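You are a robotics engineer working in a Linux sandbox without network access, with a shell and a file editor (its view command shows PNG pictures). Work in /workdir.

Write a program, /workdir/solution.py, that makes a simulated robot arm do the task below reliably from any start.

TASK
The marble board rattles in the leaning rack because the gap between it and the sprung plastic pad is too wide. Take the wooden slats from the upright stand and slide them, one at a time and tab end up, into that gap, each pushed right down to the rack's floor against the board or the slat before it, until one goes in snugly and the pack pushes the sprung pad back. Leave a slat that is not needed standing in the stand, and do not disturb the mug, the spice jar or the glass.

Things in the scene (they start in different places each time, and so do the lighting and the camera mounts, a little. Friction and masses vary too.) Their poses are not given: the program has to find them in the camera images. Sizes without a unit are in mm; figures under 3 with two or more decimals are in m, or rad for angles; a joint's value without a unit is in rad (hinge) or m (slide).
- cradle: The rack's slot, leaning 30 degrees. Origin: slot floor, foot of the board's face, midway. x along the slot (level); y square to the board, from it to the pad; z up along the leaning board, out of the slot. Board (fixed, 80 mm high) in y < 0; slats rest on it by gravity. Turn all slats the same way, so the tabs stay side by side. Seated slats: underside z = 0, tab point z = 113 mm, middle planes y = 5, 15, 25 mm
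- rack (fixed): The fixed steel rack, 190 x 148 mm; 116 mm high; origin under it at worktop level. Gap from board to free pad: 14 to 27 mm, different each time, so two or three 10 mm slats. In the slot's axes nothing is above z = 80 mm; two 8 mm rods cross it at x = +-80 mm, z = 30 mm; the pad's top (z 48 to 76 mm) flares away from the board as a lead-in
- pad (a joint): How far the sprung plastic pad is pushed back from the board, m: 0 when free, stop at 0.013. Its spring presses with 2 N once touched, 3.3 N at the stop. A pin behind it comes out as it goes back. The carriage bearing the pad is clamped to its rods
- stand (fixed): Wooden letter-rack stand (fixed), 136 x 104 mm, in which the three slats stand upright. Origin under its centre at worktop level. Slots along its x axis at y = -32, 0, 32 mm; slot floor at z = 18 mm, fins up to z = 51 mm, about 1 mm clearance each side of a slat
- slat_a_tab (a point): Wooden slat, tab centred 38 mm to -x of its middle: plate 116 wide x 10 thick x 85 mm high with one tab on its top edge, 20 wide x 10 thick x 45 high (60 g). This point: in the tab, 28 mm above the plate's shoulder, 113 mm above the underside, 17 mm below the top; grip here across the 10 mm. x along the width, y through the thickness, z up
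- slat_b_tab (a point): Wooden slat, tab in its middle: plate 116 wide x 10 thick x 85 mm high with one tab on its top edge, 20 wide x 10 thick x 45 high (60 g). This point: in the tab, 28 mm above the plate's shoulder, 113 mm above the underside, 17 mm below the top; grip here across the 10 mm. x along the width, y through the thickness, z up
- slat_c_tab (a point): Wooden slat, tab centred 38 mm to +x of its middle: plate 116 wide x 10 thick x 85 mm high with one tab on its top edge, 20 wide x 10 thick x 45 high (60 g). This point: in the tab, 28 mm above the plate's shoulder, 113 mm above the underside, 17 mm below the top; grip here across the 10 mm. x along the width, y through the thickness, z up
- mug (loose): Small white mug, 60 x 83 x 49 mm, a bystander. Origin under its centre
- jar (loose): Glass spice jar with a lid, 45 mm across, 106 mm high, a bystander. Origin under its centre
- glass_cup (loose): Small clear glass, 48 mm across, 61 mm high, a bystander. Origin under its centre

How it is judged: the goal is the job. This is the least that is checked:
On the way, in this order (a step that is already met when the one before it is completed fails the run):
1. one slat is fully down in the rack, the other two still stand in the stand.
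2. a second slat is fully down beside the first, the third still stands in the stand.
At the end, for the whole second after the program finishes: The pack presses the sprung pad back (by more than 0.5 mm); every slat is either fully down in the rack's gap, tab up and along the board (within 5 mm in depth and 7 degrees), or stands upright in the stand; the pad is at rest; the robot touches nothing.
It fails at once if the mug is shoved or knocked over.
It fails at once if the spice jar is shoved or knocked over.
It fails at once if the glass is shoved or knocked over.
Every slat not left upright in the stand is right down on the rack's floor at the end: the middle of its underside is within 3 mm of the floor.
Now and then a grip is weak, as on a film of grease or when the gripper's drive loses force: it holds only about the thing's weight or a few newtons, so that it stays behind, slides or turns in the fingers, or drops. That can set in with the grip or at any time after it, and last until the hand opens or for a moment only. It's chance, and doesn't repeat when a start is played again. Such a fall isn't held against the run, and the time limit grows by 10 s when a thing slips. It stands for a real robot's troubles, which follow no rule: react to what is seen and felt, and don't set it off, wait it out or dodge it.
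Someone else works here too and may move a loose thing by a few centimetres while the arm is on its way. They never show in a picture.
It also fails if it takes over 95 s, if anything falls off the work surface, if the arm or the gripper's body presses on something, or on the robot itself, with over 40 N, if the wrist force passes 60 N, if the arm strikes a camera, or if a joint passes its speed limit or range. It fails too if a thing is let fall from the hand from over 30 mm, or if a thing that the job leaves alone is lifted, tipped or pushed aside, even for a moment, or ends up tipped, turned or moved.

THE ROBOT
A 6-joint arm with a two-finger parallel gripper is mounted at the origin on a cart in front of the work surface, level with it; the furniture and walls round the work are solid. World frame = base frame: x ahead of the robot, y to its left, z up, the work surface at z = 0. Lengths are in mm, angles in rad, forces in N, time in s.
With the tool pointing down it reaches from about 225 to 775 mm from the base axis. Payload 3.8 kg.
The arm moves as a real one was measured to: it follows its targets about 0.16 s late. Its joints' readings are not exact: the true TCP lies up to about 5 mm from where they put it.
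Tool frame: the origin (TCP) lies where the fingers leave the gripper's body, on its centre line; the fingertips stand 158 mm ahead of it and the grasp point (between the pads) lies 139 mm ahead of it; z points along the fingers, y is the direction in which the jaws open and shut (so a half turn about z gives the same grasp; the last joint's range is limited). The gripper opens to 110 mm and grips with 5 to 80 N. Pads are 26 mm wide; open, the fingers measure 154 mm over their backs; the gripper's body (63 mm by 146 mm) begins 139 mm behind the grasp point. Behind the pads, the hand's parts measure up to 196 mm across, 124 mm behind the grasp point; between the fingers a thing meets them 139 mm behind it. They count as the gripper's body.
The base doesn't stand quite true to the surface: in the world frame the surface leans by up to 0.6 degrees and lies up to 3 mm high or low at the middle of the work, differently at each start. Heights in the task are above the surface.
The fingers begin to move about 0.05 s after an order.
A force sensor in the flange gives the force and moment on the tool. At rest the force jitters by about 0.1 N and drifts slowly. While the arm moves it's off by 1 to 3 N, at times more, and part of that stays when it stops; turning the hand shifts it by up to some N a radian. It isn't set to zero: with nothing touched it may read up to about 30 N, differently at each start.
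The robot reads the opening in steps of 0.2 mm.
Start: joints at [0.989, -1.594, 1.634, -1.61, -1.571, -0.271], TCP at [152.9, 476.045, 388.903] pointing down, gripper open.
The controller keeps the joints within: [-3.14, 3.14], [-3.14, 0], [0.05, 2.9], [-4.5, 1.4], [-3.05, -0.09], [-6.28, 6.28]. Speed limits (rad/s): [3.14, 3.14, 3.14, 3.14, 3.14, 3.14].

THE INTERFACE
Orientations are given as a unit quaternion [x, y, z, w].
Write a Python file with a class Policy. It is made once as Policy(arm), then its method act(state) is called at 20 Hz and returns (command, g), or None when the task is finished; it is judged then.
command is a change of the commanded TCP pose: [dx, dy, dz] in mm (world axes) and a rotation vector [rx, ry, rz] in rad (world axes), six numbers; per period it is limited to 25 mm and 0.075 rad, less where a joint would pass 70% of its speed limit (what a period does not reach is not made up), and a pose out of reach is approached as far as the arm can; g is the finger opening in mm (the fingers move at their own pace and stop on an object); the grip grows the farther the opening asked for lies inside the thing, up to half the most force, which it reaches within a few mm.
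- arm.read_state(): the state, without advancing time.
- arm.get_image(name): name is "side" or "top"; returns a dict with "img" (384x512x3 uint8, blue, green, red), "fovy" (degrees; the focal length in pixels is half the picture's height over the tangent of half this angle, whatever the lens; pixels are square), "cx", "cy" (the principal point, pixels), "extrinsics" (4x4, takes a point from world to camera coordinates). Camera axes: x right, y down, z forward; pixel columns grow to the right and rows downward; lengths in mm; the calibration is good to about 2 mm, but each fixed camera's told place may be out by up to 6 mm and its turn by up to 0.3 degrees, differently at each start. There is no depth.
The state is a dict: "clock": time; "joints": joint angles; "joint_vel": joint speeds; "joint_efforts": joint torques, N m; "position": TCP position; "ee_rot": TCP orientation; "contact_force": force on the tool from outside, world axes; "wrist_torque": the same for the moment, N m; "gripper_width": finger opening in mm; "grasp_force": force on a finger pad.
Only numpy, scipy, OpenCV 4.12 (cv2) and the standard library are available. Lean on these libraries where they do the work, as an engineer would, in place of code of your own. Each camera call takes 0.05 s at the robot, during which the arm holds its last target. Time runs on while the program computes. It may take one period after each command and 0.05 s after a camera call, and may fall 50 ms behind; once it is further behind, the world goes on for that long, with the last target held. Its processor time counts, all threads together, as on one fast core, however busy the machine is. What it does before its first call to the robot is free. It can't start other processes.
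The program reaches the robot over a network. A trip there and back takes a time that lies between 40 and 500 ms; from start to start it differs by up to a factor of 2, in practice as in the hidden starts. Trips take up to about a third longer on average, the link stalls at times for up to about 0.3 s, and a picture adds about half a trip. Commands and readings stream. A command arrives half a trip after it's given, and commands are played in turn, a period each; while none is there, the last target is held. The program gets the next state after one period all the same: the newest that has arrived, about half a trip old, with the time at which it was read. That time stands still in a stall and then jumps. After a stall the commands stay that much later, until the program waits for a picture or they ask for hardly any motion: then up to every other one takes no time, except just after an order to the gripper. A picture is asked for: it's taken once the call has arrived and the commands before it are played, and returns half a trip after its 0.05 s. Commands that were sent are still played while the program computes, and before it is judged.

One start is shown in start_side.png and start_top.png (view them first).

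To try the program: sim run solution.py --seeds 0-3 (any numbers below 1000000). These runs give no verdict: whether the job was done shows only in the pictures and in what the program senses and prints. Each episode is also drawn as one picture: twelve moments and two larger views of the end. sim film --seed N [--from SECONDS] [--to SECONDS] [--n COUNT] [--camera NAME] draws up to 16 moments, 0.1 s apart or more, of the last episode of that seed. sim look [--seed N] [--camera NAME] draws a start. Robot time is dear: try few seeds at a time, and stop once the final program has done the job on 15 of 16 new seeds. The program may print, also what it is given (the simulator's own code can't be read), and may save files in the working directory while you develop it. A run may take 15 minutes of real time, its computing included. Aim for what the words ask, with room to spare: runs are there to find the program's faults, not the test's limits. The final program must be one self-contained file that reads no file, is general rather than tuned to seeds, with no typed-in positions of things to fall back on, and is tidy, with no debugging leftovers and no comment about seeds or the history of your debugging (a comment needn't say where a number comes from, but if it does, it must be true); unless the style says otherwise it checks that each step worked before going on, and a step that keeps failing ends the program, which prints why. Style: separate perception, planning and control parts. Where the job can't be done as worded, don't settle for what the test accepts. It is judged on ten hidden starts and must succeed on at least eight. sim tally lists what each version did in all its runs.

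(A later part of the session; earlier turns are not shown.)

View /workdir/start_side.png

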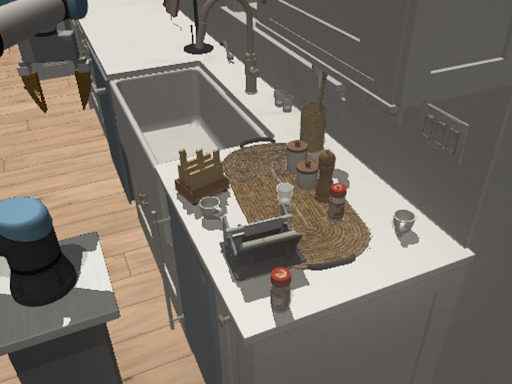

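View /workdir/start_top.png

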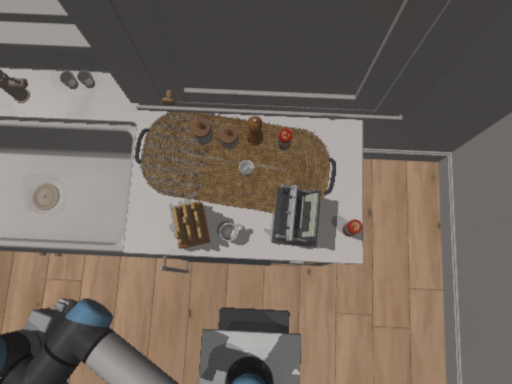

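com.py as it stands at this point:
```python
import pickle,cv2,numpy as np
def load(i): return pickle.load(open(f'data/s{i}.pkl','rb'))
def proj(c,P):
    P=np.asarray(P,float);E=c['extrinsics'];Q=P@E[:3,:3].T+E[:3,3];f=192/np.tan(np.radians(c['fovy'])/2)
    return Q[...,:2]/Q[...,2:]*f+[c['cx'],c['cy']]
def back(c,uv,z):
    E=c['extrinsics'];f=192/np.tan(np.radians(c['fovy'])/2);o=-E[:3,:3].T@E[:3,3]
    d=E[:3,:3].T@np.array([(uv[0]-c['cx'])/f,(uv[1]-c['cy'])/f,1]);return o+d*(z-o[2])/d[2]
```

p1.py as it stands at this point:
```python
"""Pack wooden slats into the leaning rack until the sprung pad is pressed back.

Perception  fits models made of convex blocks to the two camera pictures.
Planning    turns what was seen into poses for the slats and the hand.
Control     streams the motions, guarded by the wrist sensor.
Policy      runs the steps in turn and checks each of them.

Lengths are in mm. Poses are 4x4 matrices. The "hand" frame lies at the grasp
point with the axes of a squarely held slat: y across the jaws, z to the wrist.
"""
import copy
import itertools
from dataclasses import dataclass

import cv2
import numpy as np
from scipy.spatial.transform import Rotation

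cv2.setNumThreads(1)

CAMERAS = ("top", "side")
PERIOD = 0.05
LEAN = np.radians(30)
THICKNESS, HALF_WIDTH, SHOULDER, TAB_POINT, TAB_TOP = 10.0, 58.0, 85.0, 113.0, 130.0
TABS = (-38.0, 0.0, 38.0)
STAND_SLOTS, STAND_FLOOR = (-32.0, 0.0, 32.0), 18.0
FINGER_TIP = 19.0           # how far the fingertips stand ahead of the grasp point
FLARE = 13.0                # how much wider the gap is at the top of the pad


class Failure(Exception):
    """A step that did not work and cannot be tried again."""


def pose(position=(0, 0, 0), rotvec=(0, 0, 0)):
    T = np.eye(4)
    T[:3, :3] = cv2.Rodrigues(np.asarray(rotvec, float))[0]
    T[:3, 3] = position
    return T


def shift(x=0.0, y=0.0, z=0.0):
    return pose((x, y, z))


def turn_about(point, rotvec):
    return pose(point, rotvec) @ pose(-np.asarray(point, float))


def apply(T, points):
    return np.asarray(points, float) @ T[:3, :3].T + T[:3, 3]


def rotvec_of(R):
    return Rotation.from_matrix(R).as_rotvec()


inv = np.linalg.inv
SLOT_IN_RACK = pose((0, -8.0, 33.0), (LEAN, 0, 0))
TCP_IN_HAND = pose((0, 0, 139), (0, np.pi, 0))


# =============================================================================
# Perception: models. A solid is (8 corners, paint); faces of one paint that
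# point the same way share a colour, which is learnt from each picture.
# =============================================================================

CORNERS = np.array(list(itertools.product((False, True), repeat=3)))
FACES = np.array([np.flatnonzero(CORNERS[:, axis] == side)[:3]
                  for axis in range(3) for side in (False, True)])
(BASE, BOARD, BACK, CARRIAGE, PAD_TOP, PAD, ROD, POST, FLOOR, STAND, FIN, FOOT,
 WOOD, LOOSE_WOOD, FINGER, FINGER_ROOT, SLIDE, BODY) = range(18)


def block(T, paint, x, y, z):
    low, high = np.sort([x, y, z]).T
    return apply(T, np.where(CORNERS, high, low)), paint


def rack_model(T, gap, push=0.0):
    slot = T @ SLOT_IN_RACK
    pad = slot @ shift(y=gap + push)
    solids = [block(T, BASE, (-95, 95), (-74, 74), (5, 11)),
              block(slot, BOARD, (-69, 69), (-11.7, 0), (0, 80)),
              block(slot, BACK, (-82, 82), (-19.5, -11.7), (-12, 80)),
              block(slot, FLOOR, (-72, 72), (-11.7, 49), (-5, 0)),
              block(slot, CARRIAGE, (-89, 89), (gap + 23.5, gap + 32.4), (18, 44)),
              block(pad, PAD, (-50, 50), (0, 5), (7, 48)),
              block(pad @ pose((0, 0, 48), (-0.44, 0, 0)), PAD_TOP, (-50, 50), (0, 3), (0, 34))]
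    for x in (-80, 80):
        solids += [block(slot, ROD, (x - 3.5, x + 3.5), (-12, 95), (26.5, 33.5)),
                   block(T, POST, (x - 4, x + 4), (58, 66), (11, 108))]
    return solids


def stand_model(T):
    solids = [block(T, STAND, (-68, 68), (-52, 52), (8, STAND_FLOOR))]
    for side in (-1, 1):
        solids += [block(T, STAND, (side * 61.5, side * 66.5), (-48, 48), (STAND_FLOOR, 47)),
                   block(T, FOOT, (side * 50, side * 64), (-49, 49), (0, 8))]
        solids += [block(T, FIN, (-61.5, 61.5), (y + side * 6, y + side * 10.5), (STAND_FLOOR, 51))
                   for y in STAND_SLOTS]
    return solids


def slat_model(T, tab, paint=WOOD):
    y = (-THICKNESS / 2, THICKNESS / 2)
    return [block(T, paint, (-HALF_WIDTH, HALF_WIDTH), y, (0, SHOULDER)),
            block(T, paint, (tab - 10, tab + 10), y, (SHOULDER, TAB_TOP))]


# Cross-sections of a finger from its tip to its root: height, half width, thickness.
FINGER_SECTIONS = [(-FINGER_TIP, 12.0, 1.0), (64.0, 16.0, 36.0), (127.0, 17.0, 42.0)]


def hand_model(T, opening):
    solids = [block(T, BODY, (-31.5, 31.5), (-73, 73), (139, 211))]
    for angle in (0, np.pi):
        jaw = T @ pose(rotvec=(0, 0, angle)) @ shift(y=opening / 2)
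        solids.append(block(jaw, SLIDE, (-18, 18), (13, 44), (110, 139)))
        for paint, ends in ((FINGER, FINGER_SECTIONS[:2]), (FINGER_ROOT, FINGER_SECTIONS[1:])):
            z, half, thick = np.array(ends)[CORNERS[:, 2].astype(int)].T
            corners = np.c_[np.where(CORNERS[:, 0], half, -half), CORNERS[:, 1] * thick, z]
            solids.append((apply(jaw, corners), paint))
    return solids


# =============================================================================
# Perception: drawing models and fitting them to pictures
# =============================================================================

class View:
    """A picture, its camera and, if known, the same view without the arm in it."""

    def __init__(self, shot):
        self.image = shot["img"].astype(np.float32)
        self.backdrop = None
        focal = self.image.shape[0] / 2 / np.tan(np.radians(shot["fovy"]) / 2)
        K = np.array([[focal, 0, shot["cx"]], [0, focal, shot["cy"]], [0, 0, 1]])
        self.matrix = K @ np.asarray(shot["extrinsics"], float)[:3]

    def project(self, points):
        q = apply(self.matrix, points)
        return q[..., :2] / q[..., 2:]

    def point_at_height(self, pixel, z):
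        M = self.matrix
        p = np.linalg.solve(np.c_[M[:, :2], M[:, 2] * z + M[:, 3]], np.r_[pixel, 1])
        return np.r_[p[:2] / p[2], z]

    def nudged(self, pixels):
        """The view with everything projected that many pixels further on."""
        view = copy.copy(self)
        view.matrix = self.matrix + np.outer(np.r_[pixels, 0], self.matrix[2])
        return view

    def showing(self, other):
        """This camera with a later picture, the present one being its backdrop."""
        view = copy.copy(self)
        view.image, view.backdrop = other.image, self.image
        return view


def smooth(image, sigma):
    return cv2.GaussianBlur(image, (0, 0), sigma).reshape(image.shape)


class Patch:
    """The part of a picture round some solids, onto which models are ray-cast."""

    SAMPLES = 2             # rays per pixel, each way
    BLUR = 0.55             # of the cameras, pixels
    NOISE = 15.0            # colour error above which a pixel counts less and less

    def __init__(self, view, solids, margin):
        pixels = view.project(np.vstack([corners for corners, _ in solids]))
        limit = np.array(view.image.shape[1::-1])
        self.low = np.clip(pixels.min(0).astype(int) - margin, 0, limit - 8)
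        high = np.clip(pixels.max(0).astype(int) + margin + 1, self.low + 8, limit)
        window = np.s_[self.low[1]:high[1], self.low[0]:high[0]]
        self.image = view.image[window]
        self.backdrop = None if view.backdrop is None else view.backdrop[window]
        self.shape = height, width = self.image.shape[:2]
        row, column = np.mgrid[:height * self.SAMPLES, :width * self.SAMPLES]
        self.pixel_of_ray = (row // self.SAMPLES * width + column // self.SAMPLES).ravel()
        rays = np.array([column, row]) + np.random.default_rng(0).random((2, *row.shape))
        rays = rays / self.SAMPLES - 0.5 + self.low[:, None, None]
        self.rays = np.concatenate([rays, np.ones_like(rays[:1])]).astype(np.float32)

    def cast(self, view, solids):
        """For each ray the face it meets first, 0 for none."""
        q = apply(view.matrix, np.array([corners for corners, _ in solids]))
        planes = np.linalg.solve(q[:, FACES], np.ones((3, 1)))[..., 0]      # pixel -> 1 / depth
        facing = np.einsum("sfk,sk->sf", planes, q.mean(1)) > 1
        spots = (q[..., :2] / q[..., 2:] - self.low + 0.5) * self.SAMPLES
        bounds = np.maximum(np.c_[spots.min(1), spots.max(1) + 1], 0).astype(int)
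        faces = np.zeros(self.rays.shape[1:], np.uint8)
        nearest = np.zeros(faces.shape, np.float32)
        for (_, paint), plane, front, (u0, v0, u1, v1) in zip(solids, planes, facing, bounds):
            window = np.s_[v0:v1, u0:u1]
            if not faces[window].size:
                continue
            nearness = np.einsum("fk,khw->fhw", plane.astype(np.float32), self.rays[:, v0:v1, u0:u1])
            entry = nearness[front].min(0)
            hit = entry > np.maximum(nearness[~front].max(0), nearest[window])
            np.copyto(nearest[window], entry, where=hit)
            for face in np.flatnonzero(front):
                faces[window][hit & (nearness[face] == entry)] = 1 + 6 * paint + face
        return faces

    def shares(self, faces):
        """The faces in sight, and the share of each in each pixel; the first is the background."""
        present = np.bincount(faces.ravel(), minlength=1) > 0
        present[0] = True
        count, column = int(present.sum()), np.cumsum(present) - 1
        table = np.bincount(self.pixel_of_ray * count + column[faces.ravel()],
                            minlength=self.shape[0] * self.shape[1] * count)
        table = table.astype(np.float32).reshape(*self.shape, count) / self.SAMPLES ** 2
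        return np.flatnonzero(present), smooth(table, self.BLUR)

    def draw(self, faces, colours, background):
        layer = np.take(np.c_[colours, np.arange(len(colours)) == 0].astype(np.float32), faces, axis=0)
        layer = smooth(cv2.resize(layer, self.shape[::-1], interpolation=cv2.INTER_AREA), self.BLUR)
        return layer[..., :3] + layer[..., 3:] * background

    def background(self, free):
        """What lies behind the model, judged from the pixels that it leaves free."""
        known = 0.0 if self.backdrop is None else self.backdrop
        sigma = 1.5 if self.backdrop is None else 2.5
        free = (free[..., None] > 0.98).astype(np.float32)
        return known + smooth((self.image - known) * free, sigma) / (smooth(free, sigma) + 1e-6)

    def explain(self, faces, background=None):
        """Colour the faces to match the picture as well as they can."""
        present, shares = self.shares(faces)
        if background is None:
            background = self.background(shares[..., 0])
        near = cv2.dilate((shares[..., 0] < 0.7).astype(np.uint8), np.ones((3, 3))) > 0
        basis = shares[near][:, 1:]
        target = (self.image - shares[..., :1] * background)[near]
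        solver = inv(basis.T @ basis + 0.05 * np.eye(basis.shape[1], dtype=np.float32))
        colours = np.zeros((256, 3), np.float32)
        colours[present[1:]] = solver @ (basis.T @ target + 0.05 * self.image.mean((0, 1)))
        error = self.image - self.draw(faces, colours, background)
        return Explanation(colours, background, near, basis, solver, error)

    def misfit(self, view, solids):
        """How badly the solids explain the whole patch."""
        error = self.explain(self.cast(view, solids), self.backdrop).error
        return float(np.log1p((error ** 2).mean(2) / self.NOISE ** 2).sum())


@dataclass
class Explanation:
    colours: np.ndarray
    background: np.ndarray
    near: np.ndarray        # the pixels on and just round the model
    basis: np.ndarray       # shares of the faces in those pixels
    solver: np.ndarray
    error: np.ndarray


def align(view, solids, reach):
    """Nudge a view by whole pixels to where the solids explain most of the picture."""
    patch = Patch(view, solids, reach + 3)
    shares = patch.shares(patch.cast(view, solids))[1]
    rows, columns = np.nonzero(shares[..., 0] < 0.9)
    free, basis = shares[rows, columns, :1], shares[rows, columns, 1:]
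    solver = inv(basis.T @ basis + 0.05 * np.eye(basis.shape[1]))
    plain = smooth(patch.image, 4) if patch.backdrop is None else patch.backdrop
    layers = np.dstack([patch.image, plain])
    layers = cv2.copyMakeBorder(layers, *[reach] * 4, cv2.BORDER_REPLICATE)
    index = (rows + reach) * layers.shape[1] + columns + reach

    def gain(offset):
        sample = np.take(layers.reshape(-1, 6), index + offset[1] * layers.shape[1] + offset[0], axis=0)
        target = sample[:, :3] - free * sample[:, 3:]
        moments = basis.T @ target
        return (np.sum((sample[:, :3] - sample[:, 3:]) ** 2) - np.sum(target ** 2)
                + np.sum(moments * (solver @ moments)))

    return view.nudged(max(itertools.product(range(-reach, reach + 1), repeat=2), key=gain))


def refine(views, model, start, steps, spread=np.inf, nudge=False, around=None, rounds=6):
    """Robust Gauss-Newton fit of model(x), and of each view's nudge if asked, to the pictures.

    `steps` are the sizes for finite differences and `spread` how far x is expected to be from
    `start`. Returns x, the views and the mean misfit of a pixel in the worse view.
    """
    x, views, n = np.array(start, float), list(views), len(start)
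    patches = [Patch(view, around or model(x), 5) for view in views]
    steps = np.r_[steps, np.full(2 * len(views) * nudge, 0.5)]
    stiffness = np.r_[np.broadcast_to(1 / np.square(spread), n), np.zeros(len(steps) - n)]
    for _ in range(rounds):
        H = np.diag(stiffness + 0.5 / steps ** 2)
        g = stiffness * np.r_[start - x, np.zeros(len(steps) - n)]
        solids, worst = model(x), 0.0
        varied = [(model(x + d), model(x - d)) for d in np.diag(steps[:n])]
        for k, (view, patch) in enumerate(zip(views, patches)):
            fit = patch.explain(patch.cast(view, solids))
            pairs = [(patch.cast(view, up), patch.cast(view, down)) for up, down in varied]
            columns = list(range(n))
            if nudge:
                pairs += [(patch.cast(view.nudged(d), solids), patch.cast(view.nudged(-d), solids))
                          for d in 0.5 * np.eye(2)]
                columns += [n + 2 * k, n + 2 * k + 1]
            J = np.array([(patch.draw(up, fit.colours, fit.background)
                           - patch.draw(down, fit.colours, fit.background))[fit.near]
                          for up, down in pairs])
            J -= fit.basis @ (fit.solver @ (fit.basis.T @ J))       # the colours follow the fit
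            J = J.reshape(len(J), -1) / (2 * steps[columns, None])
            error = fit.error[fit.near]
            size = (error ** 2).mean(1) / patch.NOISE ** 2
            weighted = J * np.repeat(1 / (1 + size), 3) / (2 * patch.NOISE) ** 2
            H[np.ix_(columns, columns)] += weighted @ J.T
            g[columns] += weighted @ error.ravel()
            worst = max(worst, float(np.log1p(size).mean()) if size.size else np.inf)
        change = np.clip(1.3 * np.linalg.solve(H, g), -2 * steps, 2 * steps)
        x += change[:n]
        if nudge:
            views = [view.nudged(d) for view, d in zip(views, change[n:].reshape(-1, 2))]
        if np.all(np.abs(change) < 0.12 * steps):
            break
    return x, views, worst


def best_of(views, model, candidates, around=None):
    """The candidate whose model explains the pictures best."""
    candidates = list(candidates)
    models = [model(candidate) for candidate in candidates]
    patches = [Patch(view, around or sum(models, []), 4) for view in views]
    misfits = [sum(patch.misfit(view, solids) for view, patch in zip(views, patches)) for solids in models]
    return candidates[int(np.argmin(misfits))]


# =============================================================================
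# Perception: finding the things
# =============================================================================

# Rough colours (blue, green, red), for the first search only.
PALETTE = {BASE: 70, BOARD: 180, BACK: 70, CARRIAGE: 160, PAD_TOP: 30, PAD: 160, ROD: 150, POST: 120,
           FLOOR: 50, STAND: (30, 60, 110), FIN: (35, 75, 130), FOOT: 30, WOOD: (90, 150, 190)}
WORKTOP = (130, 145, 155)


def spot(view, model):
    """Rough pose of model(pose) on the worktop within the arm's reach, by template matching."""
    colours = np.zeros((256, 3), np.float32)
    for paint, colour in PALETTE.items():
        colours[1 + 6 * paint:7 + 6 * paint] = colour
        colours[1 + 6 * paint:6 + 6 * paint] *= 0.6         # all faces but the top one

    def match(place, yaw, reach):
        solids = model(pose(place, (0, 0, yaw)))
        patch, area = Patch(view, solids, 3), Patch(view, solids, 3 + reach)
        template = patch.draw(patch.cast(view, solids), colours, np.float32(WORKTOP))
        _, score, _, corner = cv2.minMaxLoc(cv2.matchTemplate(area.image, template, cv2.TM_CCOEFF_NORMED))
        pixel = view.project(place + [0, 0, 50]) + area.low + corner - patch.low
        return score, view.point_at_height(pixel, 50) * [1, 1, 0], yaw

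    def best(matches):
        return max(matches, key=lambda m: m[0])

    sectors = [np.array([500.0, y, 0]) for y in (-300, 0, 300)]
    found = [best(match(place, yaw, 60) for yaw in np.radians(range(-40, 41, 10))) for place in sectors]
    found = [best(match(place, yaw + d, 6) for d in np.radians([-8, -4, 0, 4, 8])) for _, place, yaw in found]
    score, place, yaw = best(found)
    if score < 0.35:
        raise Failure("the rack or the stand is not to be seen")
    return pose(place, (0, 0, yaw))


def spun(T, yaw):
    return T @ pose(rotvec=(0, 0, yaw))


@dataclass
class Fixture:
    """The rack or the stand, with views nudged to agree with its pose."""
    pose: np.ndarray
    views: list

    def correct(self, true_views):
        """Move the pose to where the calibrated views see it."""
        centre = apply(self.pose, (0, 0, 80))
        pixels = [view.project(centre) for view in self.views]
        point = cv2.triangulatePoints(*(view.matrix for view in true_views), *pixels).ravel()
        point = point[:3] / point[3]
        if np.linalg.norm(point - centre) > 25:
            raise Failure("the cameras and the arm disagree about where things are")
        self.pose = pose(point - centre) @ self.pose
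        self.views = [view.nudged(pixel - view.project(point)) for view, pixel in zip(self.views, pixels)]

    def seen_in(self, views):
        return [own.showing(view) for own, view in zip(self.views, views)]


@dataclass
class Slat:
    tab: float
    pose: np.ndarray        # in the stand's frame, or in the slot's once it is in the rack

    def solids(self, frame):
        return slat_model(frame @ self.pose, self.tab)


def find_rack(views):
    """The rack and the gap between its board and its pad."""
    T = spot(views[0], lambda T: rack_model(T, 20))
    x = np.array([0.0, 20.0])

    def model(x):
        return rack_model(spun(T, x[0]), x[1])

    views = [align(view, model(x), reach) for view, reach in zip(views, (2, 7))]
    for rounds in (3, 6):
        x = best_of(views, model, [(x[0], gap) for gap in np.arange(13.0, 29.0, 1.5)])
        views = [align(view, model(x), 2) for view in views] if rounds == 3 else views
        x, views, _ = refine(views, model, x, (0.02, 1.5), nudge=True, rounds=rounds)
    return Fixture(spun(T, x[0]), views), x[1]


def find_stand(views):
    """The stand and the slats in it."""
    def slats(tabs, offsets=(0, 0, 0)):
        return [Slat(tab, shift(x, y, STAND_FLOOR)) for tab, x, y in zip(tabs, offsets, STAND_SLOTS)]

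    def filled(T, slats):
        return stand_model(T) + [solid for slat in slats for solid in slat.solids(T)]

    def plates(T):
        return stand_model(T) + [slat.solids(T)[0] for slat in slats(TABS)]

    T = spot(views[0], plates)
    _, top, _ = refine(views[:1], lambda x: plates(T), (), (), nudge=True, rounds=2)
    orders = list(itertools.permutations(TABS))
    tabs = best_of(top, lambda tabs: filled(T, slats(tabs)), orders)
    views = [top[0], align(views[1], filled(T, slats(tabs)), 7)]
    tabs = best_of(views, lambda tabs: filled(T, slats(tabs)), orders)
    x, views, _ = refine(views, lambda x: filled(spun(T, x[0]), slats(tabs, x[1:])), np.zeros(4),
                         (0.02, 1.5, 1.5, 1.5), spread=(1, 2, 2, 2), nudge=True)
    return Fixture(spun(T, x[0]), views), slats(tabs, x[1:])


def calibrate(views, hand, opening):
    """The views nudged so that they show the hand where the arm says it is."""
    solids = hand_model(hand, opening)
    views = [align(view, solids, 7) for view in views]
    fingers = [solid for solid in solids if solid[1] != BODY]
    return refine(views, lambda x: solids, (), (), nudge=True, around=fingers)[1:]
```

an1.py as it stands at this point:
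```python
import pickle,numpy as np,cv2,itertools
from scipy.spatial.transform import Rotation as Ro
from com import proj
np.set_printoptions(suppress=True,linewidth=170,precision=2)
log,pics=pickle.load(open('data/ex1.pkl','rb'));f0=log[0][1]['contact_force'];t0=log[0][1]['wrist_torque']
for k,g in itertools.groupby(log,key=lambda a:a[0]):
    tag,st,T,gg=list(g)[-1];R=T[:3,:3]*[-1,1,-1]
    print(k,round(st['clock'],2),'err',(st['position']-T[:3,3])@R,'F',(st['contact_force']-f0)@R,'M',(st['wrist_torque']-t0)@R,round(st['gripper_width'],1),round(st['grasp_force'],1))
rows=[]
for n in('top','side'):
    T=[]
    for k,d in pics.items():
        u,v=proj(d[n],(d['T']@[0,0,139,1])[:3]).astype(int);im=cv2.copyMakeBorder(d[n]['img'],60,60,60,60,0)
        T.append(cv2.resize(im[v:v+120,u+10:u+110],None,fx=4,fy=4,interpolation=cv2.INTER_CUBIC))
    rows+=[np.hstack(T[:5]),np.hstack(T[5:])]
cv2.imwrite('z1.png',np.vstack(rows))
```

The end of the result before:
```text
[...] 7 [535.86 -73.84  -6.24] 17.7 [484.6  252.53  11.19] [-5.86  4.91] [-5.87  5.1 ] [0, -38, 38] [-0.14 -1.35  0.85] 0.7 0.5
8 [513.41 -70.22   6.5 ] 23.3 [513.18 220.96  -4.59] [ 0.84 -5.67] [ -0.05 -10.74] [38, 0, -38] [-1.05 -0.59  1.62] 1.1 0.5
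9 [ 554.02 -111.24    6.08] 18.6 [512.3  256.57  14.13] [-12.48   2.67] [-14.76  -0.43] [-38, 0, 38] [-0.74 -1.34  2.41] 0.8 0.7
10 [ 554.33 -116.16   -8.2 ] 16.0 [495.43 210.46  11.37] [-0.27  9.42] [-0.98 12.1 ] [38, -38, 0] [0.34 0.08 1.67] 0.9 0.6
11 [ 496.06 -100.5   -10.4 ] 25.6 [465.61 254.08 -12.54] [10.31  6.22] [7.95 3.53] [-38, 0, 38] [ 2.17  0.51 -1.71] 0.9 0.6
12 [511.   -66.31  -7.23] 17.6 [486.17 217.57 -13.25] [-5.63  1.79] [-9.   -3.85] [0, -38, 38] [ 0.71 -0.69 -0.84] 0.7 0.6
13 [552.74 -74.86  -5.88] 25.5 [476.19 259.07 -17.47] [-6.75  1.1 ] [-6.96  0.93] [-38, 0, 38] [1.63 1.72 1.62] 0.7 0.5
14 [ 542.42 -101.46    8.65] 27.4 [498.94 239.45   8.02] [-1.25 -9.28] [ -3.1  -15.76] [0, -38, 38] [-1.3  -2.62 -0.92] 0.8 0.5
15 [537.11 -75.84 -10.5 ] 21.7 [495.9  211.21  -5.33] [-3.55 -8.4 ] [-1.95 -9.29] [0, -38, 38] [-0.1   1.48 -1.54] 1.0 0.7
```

```bash
cd /workdir; cat > p2.py <<'E'


def in_hand(tab, along=0.0, up=0.0, roll=0.0):
    """Pose in the hand of a slat held by its tab, after it has slid and turned that much."""
    return pose((along, 0, up), (0, roll, 0)) @ shift(-tab, 0, -TAB_POINT)


def roll_of(T):
    return float(np.arctan2(T[0, 2], T[2, 2]))


def came_along(view, scenery, hand, opening, slat_pose, tab, lift):
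    """Whether a slat, gripped at slat_pose, has risen with the hand by `lift`."""
    def model(x):
        T = slat_pose @ shift(z=lift - x[0]) @ turn_about((tab, 0, TAB_POINT), (0, x[1], 0))
        return scenery + slat_model(T, tab)

    view.backdrop = None
    around = model((0, 0))
    scenery = scenery + hand_model(hand, opening)
    x = best_of([view], model, itertools.product(np.linspace(0, lift, 5), (0, -0.12, 0.12)), around)
    (lag, roll), _, _ = refine([view], model, x, (1.5, 0.025), around=around, rounds=3)
    return abs(lag) < 5 and abs(roll) < 0.07


def see_grip(views, scenery, hand, opening, tab):
    """Pose of the held slat relative to the hand as the arm reports it."""
    def slat(x):
        return shift(*x[:3]) @ in_hand(tab, *x[3:])

    def model(x):
        return scenery + hand_model(hand @ shift(*x[:3]), opening) + slat_model(hand @ slat(x), tab, LOOSE_WOOD)

    def extent(guesses):
        return [solid for x in guesses for solid in slat_model(hand @ slat(x), tab)]

    guesses = [(0, 0, 0, 0, up, roll) for up in (0, -10, -20) for roll in np.radians(range(-32, 33, 8))]
    x = best_of(views, model, guesses, extent(guesses))
    x, _, misfit = refine(views, model, x, (1.5, 1.5, 1.5, 1.5, 1.5, 0.025), spread=(2, 2, 2, 3, 8, 0.2),
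                          around=extent([x]), rounds=8)
    return slat(x), misfit


def see_in_slot(views, scenery, slot, slat, y):
    """Pose, in the slot's frame, of a slat that lies in the plane y of the slot."""
    def placed(x):
        return pose((x[0], y, x[1]), (0, x[2], 0))

    def model(x):
        return scenery + slat_model(slot @ placed(x), slat.tab, LOOSE_WOOD)

    along = slat.pose[0, 3]
    guesses = [(along, z + HALF_WIDTH * abs(roll), roll) for z in (0, 7, 14, 28, 42) for roll in (0, -0.12, 0.12)]
    around = [solid for x in guesses for solid in slat_model(slot @ placed(x), slat.tab)]
    x = best_of(views, model, guesses, around)
    return placed(refine(views, model, x, (1.5, 1.5, 0.025), spread=(5, 5, 0.1), around=around)[0])


# =============================================================================
# Planning
# =============================================================================

CARRY_HEIGHT = 190.0        # of a carried slat's underside: over the other tabs and the bystanders
HOVER = 50.0                # of the grasp point over a tab point: fingertips clear of the tabs
LOOK_HEIGHT = 160.0         # in the slot's axes, of a slat's underside while its grip is looked at
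SNUG_GAP = 19.2             # two slats press the pad back firmly in a gap narrower than this


def choose(standing, packed, gap):
    """The next slat. The one with the middle tab is pushed evenly, so it is kept for the tight fit."""
    tight = THICKNESS * (len(packed) + 1) > gap
    return min(standing, key=lambda slat: ((slat.tab == 0) != tight, slat.pose[1, 3]))


def grasp_pose(frame, slat):
    return frame @ slat.pose @ shift(slat.tab, 0, TAB_POINT)


def at_height(T, z):
    return pose((0, 0, z - T[2, 3])) @ T


def calibration_pose(stand):
    """Over the stand, tipped so that the fingers show from above as well as from the side."""
    return pose(apply(stand, (0, 0, 250)), (0, -0.65, 0))


def seat_of(count):
    """Middle plane of the slat that follows `count` others."""
    return THICKNESS * (count + 0.5)


def entry_offset(count, gap):
    """How far off its seat a slat enters: midway between the pack and the rim of the pad."""
    return float(np.clip((gap + FLARE - THICKNESS * (count + 1)) / 2, 1.0, 5.0))


def in_slot(y, z, roll=0.0):
    """A slat with its lowest corner at height z, placed so that it passes the rods however it is turned."""
    corner = np.copysign(HALF_WIDTH, roll)
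    return shift(-13 * roll, y, z) @ turn_about((corner, 0, 0), (0, roll, 0))


# =============================================================================
# Control. The motions are generators that yield one command per period.
# =============================================================================

class Blocked(Exception):
    """The hand met something on its way."""


class Dropped(Exception):
    """The slat has left the fingers."""


class Hand:
    SPEED, TURN_RATE, ACCELERATION = 380.0, 1.0, 900.0      # peaks, in mm, rad and s
    BUMP = 18.0             # N that stop a free motion
    LEAD = 2.6              # how far a creeping target may lead the arm, which gives 15 N per mm
    OPEN, FIRM = 26.0, 30.0

    def __init__(self, state):
        self.state = state
        self.target = self.pose
        self.opening = self.OPEN
        self.holding = False
        self.zero = self.wrench()

    @property
    def pose(self):
        tcp = pose(self.state["position"], Rotation.from_quat(self.state["ee_rot"]).as_rotvec())
        return tcp @ inv(TCP_IN_HAND)

    @property
    def width(self):
        return self.state["gripper_width"]

    @property
    def firm(self):
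        return self.width > THICKNESS / 2 and self.state["grasp_force"] > self.FIRM

    def wrench(self):
        return np.array([self.state["contact_force"], self.state["wrist_torque"]])

    def felt(self, frame):
        """Force and moment since the last zeroing, in the axes of `frame`."""
        return (self.wrench() - self.zero) @ frame[:3, :3]

    def step(self, target):
        old, new = self.target @ TCP_IN_HAND, target @ TCP_IN_HAND
        self.target = target
        yield np.r_[new[:3, 3] - old[:3, 3], rotvec_of(new[:3, :3] @ old[:3, :3].T)]
        if self.holding and self.width < THICKNESS / 2:
            self.holding = False
            raise Dropped

    def wait(self, seconds, until=lambda: False):
        for _ in range(round(seconds / PERIOD)):
            if until():
                return
            yield from self.step(self.target)

    def miss(self):
        return np.linalg.norm(self.pose[:3, 3] - self.target[:3, 3])

    def settle(self, tolerance=0.5):
        yield from self.wait(1.2, lambda: self.miss() < tolerance)

    def tare(self):
        samples = []
        for _ in range(4):
            yield from self.step(self.target)
            samples.append(self.wrench())
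        self.zero = np.mean(samples, axis=0)

    def glide(self, *waypoints, speed=SPEED, overlap=0.35):
        """Move smoothly by way of the poses, rounding the corners between them."""
        start = self.target
        nodes = np.array([np.r_[T[:3, 3] - start[:3, 3], rotvec_of(T[:3, :3] @ start[:3, :3].T)]
                          for T in (start, *waypoints)])
        legs = np.diff(nodes, axis=0)
        angle = np.linalg.norm(legs[:, 3:], axis=1)
        length = np.linalg.norm(legs[:, :3], axis=1) + 60 * angle
        spans = np.max([np.pi / 2 * length / speed, np.pi / 2 * angle / self.TURN_RATE,
                        np.pi * np.sqrt(length / 2 / self.ACCELERATION), np.full(len(legs), 0.15)], axis=0)
        begins = np.r_[0, np.cumsum(spans[:-1] - overlap * np.minimum(spans[:-1], spans[1:]))]
        before = self.wrench()[0]
        for t in np.arange(PERIOD, begins[-1] + spans[-1] + PERIOD, PERIOD):
            moved = (1 - np.cos(np.pi * np.clip((t - begins) / spans, 0, 1))) / 2 @ legs
            yield from self.step(pose(start[:3, 3] + moved[:3], moved[3:]) @ pose(-start[:3, 3]) @ start)
            if np.linalg.norm(self.wrench()[0] - before) > self.BUMP:
                yield from self.give_way()
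                raise Blocked

    def give_way(self):
        """Take the target back to where the arm was last known to be."""
        here = self.pose
        while True:
            gap = here[:3, 3] - self.target[:3, 3]
            turn = rotvec_of(here[:3, :3] @ self.target[:3, :3].T)
            share = 1 / max(1, np.linalg.norm(gap) / 15, np.linalg.norm(turn) / 0.04)
            yield from self.step(pose(share * gap) @ turn_about(self.target[:3, 3], share * turn) @ self.target)
            if share == 1:
                return

    def move(self, *waypoints, **options):
        """Glide and come to rest there, making up for what the controller did not follow."""
        yield from self.glide(*waypoints, **options)
        yield from self.settle()
        if self.miss() > 3:
            self.target = self.pose
            yield from self.glide(waypoints[-1])
            yield from self.settle()
            if self.miss() > 3:
                raise Failure("the arm does not reach a pose that it needs")

    def creep(self, goal, stop, speed=14.0):
        """Slide to `goal` with the target never far ahead of the arm. True if stop() ended it."""
        start = self.target
        way = goal[:3, 3] - start[:3, 3]
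        length = np.linalg.norm(way)
        direction, gone = way / max(length, 1e-9), 0.0
        for _ in range(round((length / 2 + 1) / PERIOD)):
            reached = (self.pose[:3, 3] - start[:3, 3]) @ direction
            if stop():
                return True
            if gone == length and reached > length - 1.5:
                break
            gone = min(gone + speed * PERIOD, max(reached + self.LEAD, gone), length)
            yield from self.step(pose(gone * direction) @ start)
        return stop()

    def close(self):
        self.opening = 0.0
        yield from self.wait(1.0, lambda: self.firm)
        yield from self.wait(0.1)

    def open(self):
        self.holding, self.opening = False, self.OPEN
        yield from self.wait(1.5, lambda: self.width > self.OPEN - 3)
        if self.width < self.OPEN - 6:
            raise Failure("the gripper does not open")


class SlotMotions:
    """Guarded motions of a held slat inside the rack, in the slot's axes."""

    TOUCH = 0.35            # N m at the wrist, about 1 N on the slat
    GIVE = 0.45             # how far fingers and arm bend under that
    PRESS = 12.0            # N, well above the pad's friction

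    def __init__(self, hand, slot, grip):
        self.hand, self.slot, self.grip = hand, slot, grip

    def hand_pose(self, *place):
        return self.slot @ in_slot(*place) @ inv(self.grip)

    def slat_at(self, hand_pose):
        return (inv(self.slot) @ hand_pose @ self.grip)[:3, 3]

    def displaced(self, y=0.0, z=0.0):
        return pose(self.slot[:3, :3] @ (0, y, z)) @ self.hand.target

    def pressed(self):
        return self.hand.felt(self.slot)[0, 2] > self.PRESS

    def lower(self, seat, offset, roll):
        """From over the rack to just above its floor, and level there. False if something is in the way."""
        hand, at = self.hand, self.hand_pose
        clear = seat + max(offset, 3.0)
        yield from hand.move(at(seat + 14, 105, roll), at(clear, 90, roll), speed=150)
        yield from hand.tare()
        for goal in (at(clear, 82, roll), at(seat + offset, 79, roll), at(seat + offset, 70, roll)):
            if (yield from hand.creep(goal, self.pressed)):
                return False
        yield from hand.glide(at(seat + min(offset, 2.0), 26, roll), speed=55)
        if (yield from hand.creep(at(seat + min(offset, 2.0), 5, roll), self.pressed)):
            return False
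        return True

    def level(self, roll):
        """Turn the slat level about its lowest corner."""
        corner = apply(self.hand.target @ self.grip, (np.copysign(HALF_WIDTH, roll), 0, 0))
        turns = [turn_about(corner, -share * roll * self.slot[:3, 1]) @ self.hand.target
                 for share in np.linspace(0, 1, 2 + int(abs(roll) / 0.16))[1:]]
        yield from self.hand.glide(*turns, speed=60, overlap=0.5)

    def touch(self, side, reach):
        """Move the slat across the slot until it bears on something; its y there, or None."""
        trace = []

        def bearing():
            trace.append((-side * self.hand.felt(self.slot)[1, 0], self.slat_at(self.hand.pose)[1]))
            return trace[-1][0] > self.TOUCH

        if not (yield from self.hand.creep(self.displaced(y=side * reach), bearing, speed=10)):
            return None
        moments, ys = np.transpose(trace[-2:])
        return np.interp(self.TOUCH, moments, ys) - side * self.GIVE

    def feel(self):
        """Where the slat bears on the pack and how much play it has to the pad; None if unclear.

        It ends with the slat lying against the pack.
        """
        if self.hand.felt(self.slot)[1, 0] > 0:
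            yield from self.hand.glide(self.displaced(y=2))
            yield from self.hand.settle()
        pack = yield from self.touch(-1, 10)
        if pack is None:
            return None
        pad = yield from self.touch(1, 24)
        yield from self.hand.glide(self.displaced(y=pack - self.slat_at(self.hand.target)[1]), speed=50)
        return None if pad is None else (pack, pad - pack)

    def press(self):
        """Push the slat down until it stops. True if it did."""
        depth = self.slat_at(self.hand.target)[2] + 14        # a slipping slat lets the hand on to its shoulder
        stopped = yield from self.hand.creep(self.displaced(z=-depth), self.pressed, speed=6)
        yield from self.hand.glide(self.displaced(z=self.slat_at(self.hand.pose)[2]
                                                  - self.slat_at(self.hand.target)[2]))
        return stopped


# =============================================================================
# The job
# =============================================================================

class Policy:
    TRIES = 4
    TEST_LIFT = 20.0

    def __init__(self, arm):
        self.arm = arm
        self.hand = self.script = None
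        self.rack = self.stand = None
        self.standing, self.packed = [], []
        self.gap = None             # as seen, and later as felt
        self.bias = None            # y of a held slat in the hand that agrees with the last touch

    def act(self, state):
        if self.script is None:
            self.hand, self.script = Hand(state), self.run()
        self.hand.state = state
        try:
            return next(self.script), self.hand.opening
        except StopIteration:
            return None
        except Failure as failure:
            print("Stopped:", failure)
            return None

    def look(self, cameras=CAMERAS):
        return [View(self.arm.get_image(name)) for name in cameras]

    @property
    def slot(self):
        return self.rack.pose @ SLOT_IN_RACK

    def pack_model(self):
        return [solid for slat in self.packed for solid in slat.solids(self.slot)]

    def run(self):
        yield from self.survey()
        while True:
            slat = choose(self.standing, self.packed, self.gap)
            play = yield from self.pack(slat)
            print(f"Slat {len(self.packed)} is down, with {max(play, 0):.1f} mm of play.")
            if not self.standing:
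                if play > 1:
                    raise Failure("all three slats are in and the pad is still free")
                break
            if len(self.packed) == 2 and play < 1 and self.gap < SNUG_GAP:
                break
        print(f"Done: {len(self.packed)} slats press the pad back in a gap of {self.gap:.1f} mm.")

    def survey(self):
        """Find the rack, the stand and the slats, then tie the cameras to the arm."""
        views = self.look()
        self.rack, self.gap = find_rack(views)
        self.stand, self.standing = find_stand(views)
        print("seen gap", self.gap) #DBG
        for attempt in range(self.TRIES):
            yield from self.hand.move(pose((0, -30 * attempt, 20 * attempt)) @ calibration_pose(self.stand.pose))
            shown = [view.showing(new) for view, new in zip(views, self.look())]
            calibrated, misfit = calibrate(shown, self.hand.pose, self.hand.width)
            print("cal", misfit) #DBG
            if misfit < 1.0:
                break
        else:
            raise Failure("the hand is not to be made out in the pictures")
        self.rack.correct(calibrated)
        self.stand.correct(calibrated)
        print("rack", self.rack.pose[:3,3], "stand", self.stand.pose[:3,3]) #DBG

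    def pack(self, slat):
        """Take one slat from the stand to the rack's floor. Returns its play to the pad."""
        yield from self.take(slat)
        self.standing.remove(slat)
        grip = yield from self.carry(slat)
        grip = yield from self.insert(slat, grip)
        play = yield from self.seat(slat, grip)
        self.packed.append(slat)
        return play

    def take(self, slat):
        """Grip a slat in the stand and see that it follows the hand."""
        hand, frame = self.hand, self.stand.pose
        grasp = grasp_pose(frame, slat)
        scenery = stand_model(frame) + [s for other in self.standing if other is not slat for s in other.solids(frame)]
        yield from hand.glide(grasp @ shift(z=HOVER + 30), grasp @ shift(z=HOVER - 10))
        yield from hand.move(grasp, speed=80)
        for attempt in range(self.TRIES):
            yield from hand.tare()
            yield from hand.close()
            print("grip", hand.width, hand.state["grasp_force"], hand.felt(grasp).ravel()) #DBG
            if hand.firm:
                yield from hand.move(grasp @ shift(z=self.TEST_LIFT))
                side = self.stand.views[1].showing(self.look(["side"])[0])
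                if came_along(side, scenery, hand.pose, hand.width, frame @ slat.pose, slat.tab,
                              self.TEST_LIFT) and hand.firm:
                    hand.holding = True
                    return
                yield from hand.creep(grasp, lambda: hand.felt(grasp)[0, 2] > 8)
            print("The grip on the slat is poor; taking it again.")
            yield from hand.open()
            yield from hand.move(grasp)
        raise Failure("a slat in the stand cannot be gripped")

    def carry(self, slat):
        """Bring the slat over the rack. Returns its pose in the hand."""
        hand = self.hand
        over = self.slot @ shift(0, seat_of(len(self.packed)) + 25, LOOK_HEIGHT) @ inv(in_hand(slat.tab))
        yield from hand.move(at_height(hand.target, CARRY_HEIGHT + TAB_POINT), over)
        return self.check_grip(slat)

    def check_grip(self, slat):
        grip, misfit = see_grip(self.rack.seen_in(self.look()), self.pack_model(), self.hand.pose,
                                self.hand.width, slat.tab)
        print("held", apply(grip, (slat.tab, 0, TAB_POINT)), np.degrees(roll_of(grip)), misfit, self.hand.state["grasp_force"]) #DBG
        if self.bias is not None:
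            grip[1, 3] = self.bias
        return grip

    def insert(self, slat, grip):
        """Slide the slat down to just above the floor. Returns its pose in the hand."""
        count, over = len(self.packed), self.hand.target
        for attempt in range(self.TRIES):
            motions = SlotMotions(self.hand, self.slot, grip)
            if (yield from motions.lower(seat_of(count), entry_offset(count, self.gap), roll_of(grip))):
                yield from motions.level(roll_of(grip))
                return grip
            print("The slat does not go down; drawing it out to look again.")
            yield from self.hand.move(motions.displaced(z=110 - motions.slat_at(self.hand.target)[2]), over)
            grip = self.check_grip(slat)
        raise Failure("the slat does not go into the gap")

    def seat(self, slat, grip):
        """Push the slat home against the pack, let go and see that it is down. Returns its play."""
        hand, y, play = self.hand, seat_of(len(self.packed)), None
        for attempt in range(self.TRIES):
            motions = SlotMotions(hand, self.slot, grip)
            felt = yield from motions.feel()
            print("felt", felt, hand.state["grasp_force"]) #DBG
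            if felt and abs(felt[0] - y) < 4:
                self.bias, play = grip[1, 3] + y - felt[0], felt[1]
                if not self.packed:
                    self.gap = THICKNESS + play
            stopped = yield from motions.press()
            slat.pose = shift(motions.slat_at(hand.pose)[0], y, 0)
            print("press", stopped, motions.slat_at(hand.pose), hand.felt(self.slot).ravel(), hand.state["grasp_force"]) #DBG
            yield from hand.open()
            yield from hand.move(motions.displaced(z=110))
            push = max(y + THICKNESS / 2 - self.gap, 0)
            scenery = rack_model(self.rack.pose, self.gap, push) + self.pack_model() + hand_model(hand.pose, hand.width)
            slat.pose = see_in_slot(self.rack.seen_in(self.look()), scenery, self.slot, slat, y)
            print("inspect", slat.pose[:3,3], np.degrees(roll_of(slat.pose))) #DBG
            if stopped and play is not None and slat.pose[2, 3] < 3 and abs(roll_of(slat.pose)) < 0.05:
                return play
            print("The slat is not surely down; gripping it to push again.")
            grip = in_hand(slat.tab)
            grip[1, 3] = self.bias or 0.0
            grasp = self.slot @ slat.pose @ inv(grip)
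            yield from hand.move(grasp @ shift(z=HOVER), grasp, speed=120)
            yield from hand.tare()
            yield from hand.close()
            motions = SlotMotions(hand, self.slot, grip)
            yield from hand.glide(motions.displaced(z=3))
            yield from motions.level(roll_of(slat.pose))
        raise Failure("the slat does not stay down on the floor")
E
cat > devtail.py <<'E'

import pickle as _pk, time as _t, builtins as _b
np.set_printoptions(suppress=True,linewidth=170,precision=2)
_P=Policy
class Policy(_P):
    def __init__(s,arm):
        super().__init__(arm);s.log=[];s.pics=[];s.id=None
        global print
        print=lambda *a:_b.print('%5.1f'%s.hand.state['clock'],*[round(float(x),2) if isinstance(x,(float,np.floating)) else np.array(x) if isinstance(x,tuple) else x for x in a])
    def look(s,cameras=CAMERAS):
        shots={n:s.arm.get_image(n) for n in cameras}
        if s.id is None: s.id=int(abs(shots['top']['extrinsics'][0][3])*1e4);print('id',s.id)
        s.pics.append(dict(shots,t=s.hand.state['clock'],hand=s.hand.pose,w=s.hand.width))
        return [View(shots[n]) for n in cameras]
    def act(s,st):
        r=None
        try:
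            r=super().act(st)
            if r is not None: r=(r[0],inject(s,r[1]))
        finally:
            s.log.append((st,s.hand.target,s.hand.opening))
            if r is None: _pk.dump((s.log,s.pics),open('data/r%d.pkl'%s.id,'wb'))
        return r
def inject(s,g): return g
E
cat > mk.sh <<'E'
cat p1.py p2.py | grep -v '#DBG' > solution.py
cat p1.py p2.py devtail.py $1 > dev.py
E
sh mk.sh; sim run dev.py --seeds 2,15 || sim run dev.py --seeds 2
```

```text
seed 2: ran (5.73 s, 1.09 s of it while the program computed)
  peaks (forces smoothed over 0.04 s; joint_speed as a share of its limit): {'wrist_N': 0.57, 'joint_speed': 0.22}
  printed:
      0.0 id 55237
      0.0 seen gap 20.19
      4.0 cal 0.64
      4.0 Stopped: the cameras and the arm disagree about where things are
seed 15: ran (5.58 s, 0.98 s of it while the program computed)
  peaks (forces smoothed over 0.04 s; joint_speed as a share of its limit): {'wrist_N': 0.69, 'joint_speed': 0.21}
  printed:
      0.0 id 367714
      0.0 seen gap 21.72
      3.9 cal 0.77
      3.9 Stopped: the cameras and the arm disagree about where things are
seed 2 drawn, picture: /workdir/pics/film_20_2.png
seed 15 drawn, picture: /workdir/pics/film_20_15.png
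2 run
```

```bash
cd /workdir; cat > dbg.py <<'E'
import os;os.environ['OPENBLAS_NUM_THREADS']='1'
from solution import *
import pickle
np.set_printoptions(suppress=True,linewidth=170,precision=2)
def L(i): return pickle.load(open(f'data/r{i}.pkl','rb'))
def V(p): return [View(p[n]) for n in CAMERAS if n in p]
def show(views,solids,z=4,around=None):
    T=[]
    for v in views:
        p=Patch(v,around or solids,6);e=p.explain(p.cast(v,solids))
        for A in(p.image,p.image-e.error,128+e.error*2):
            A=(255*(np.clip(A,0,255)/255)**.7).astype('u1');B=np.zeros((110,110,3),'u1');A=A[:110,:110];B[:A.shape[0],:A.shape[1]]=A;T.append(B)
    return cv2.resize(np.hstack(T),None,fx=z,fy=z,interpolation=cv2.INTER_CUBIC)
E
python3 -c "
from dbg import *
R=[]
for i in (55237,367714):
  log,pics=L(i);v0=V(pics[0]);p=pics[1];vs=[a.showing(b) for a,b in zip(v0,V(p))];c,m=calibrate(vs,p['hand'],p['w'])
  print([a.project(p['hand'][:3,3])-b.project(p['hand'][:3,3]) for a,b in zip(c,v0)])
  R.append(show(c,hand_model(p['hand'],p['w']),3))
cv2.imwrite('z1.png',np.vstack(R))"
```

View /workdir/z1.png

```text
[array([-1.71, -0.52]), array([-7.34, -8.72])]
[array([-1.94,  0.25]), array([-7.59, -6.59])]
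```

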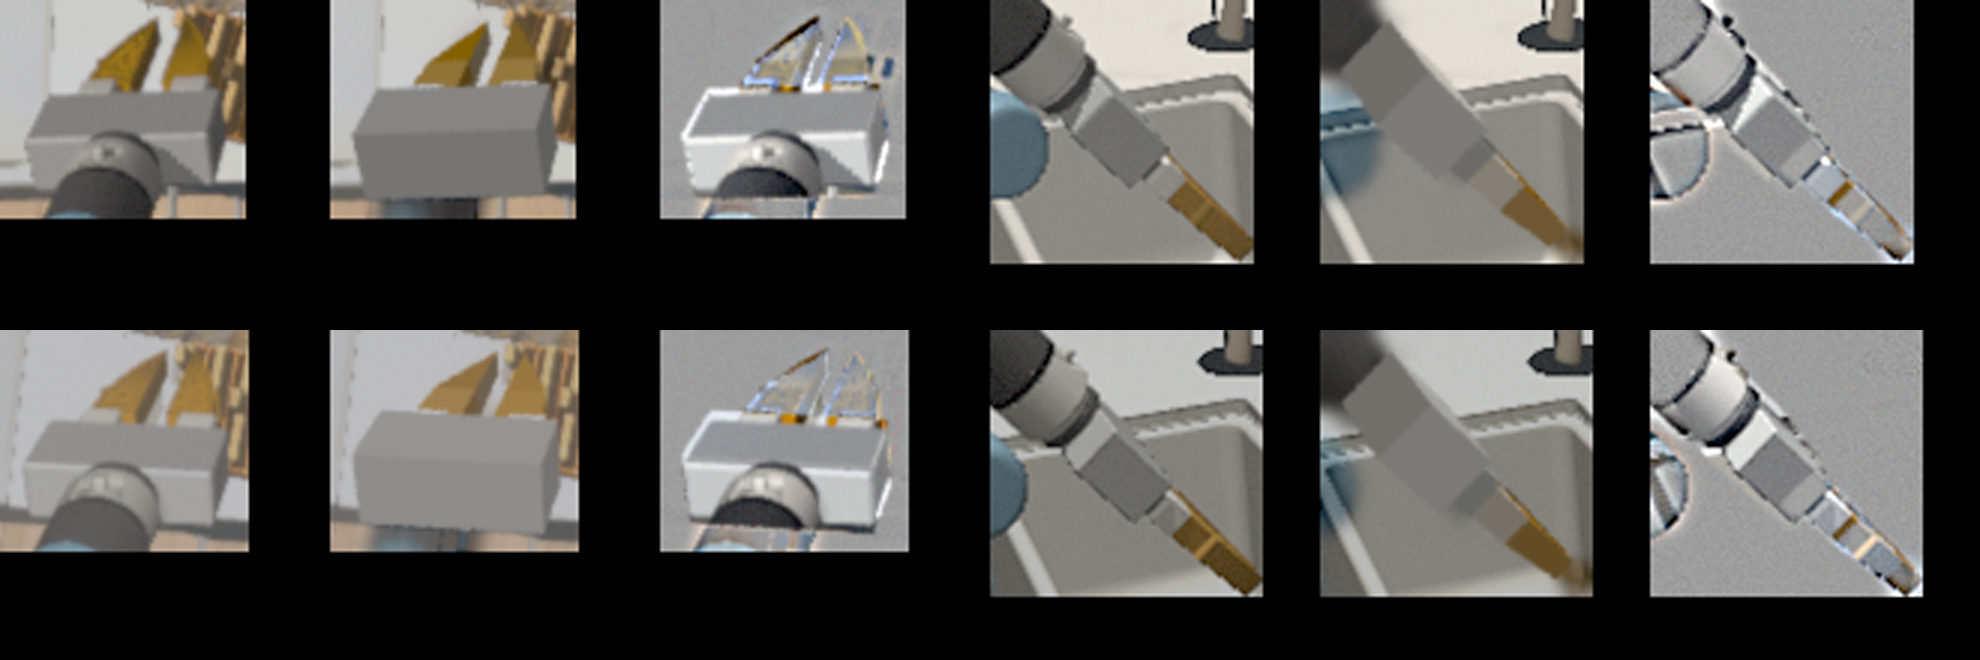

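```bash
cd /workdir; python3 - <<'E'
s=open('p1.py').read()
s=s.replace("""    plain = smooth(patch.image, 4) if patch.backdrop is None else patch.backdrop
""","""    known = 0.0 if patch.backdrop is None else patch.backdrop
    plain = known + smooth(patch.image - known, 4)
""")
open('p1.py','w').write(s)
E
sh mk.sh; cat > hf.py <<'E'
from dbg import *
from com import load
_,pics=pickle.load(open('data/ex1.pkl','rb'));v0=V(load(4))
def hm(T,opening,d):
    S=[(-19,d[0],d[1]),(d[2],d[3],d[4]),(d[5],d[6],d[7])]
    solids=[block(T,BODY,(-d[8],d[8]),(-d[9],d[9]),(d[10],d[11]))]
    for angle in (0, np.pi):
        jaw = T @ pose(rotvec=(0, 0, angle)) @ shift(y=opening / 2)
        solids.append(block(jaw, SLIDE, (-d[12], d[12]), (d[13], d[14]), (d[15], 139)))
        for paint, ends in ((FINGER, S[:2]), (FINGER_ROOT, S[1:])):
            z, half, thick = np.array(ends)[CORNERS[:, 2].astype(int)].T
            corners = np.c_[np.where(CORNERS[:, 0], half, -half), CORNERS[:, 1] * thick, z]
            solids.append((apply(jaw, corners), paint))
    return solids
d=np.array([12,2,55,15,34,127,17,42,31.5,73,139,211,18,13,44,110.]);N=np.array([[-1.,0],[-1,0]])
use=[('cal0',0),('cal1',0),('cal0',1),('cal1',1),('cal3',1),('hover',1),('end',1)]
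for it in range(25):
    H=np.eye(20)*.5;g=np.zeros(20);out=[];c=0
    for k,j in use:
        p=pics[k];T=p['T']@inv(TCP_IN_HAND);w=p['st']['gripper_width'];v=v0[j].showing(V(p)[j]).nudged(N[j]);so=hm(T,w,d)
        P=Patch(v,so[1:],5);e=P.explain(P.cast(v,so));J=np.zeros((20,e.near.sum()*3))
        dr=lambda v,s:P.draw(P.cast(v,s),e.colours,e.background)[e.near].ravel()
        for i in range(16): J[i]=(dr(v,hm(T,w,d+np.eye(16)[i]*.9))-dr(v,hm(T,w,d-np.eye(16)[i]*.9)))/1.8
        for i in range(2): J[16+2*j+i]=dr(v.nudged(np.eye(2)[i]*.5),so)-dr(v.nudged(-np.eye(2)[i]*.5),so)
        r=e.error[e.near];sz=(r**2).mean(1)/225;W=J*np.repeat(1/(1+sz),3)/900;H+=W@J.T;g+=W@r.ravel();c+=np.log1p(sz).mean()
        out.append(show([v],so,2))
    dx=np.linalg.solve(H,g)*1.3;d+=dx[:16];d[1]=max(d[1],1.);N+=dx[16:].reshape(2,2)
print(d,N,c/7)
cv2.imwrite('z1.png',np.vstack([np.hstack(out[:3]),np.hstack(out[4:])]))
E
python3 hf.py
```

View /workdir/z1.png

```text
[ 12.51   1.85  60.08  12.61  37.11 123.91  11.66  40.76  23.79  72.19 141.34 209.71  13.64  11.51  42.19 101.62] [[-0.87  1.51]
 [-1.01 -0.46]] 0.24760422
```

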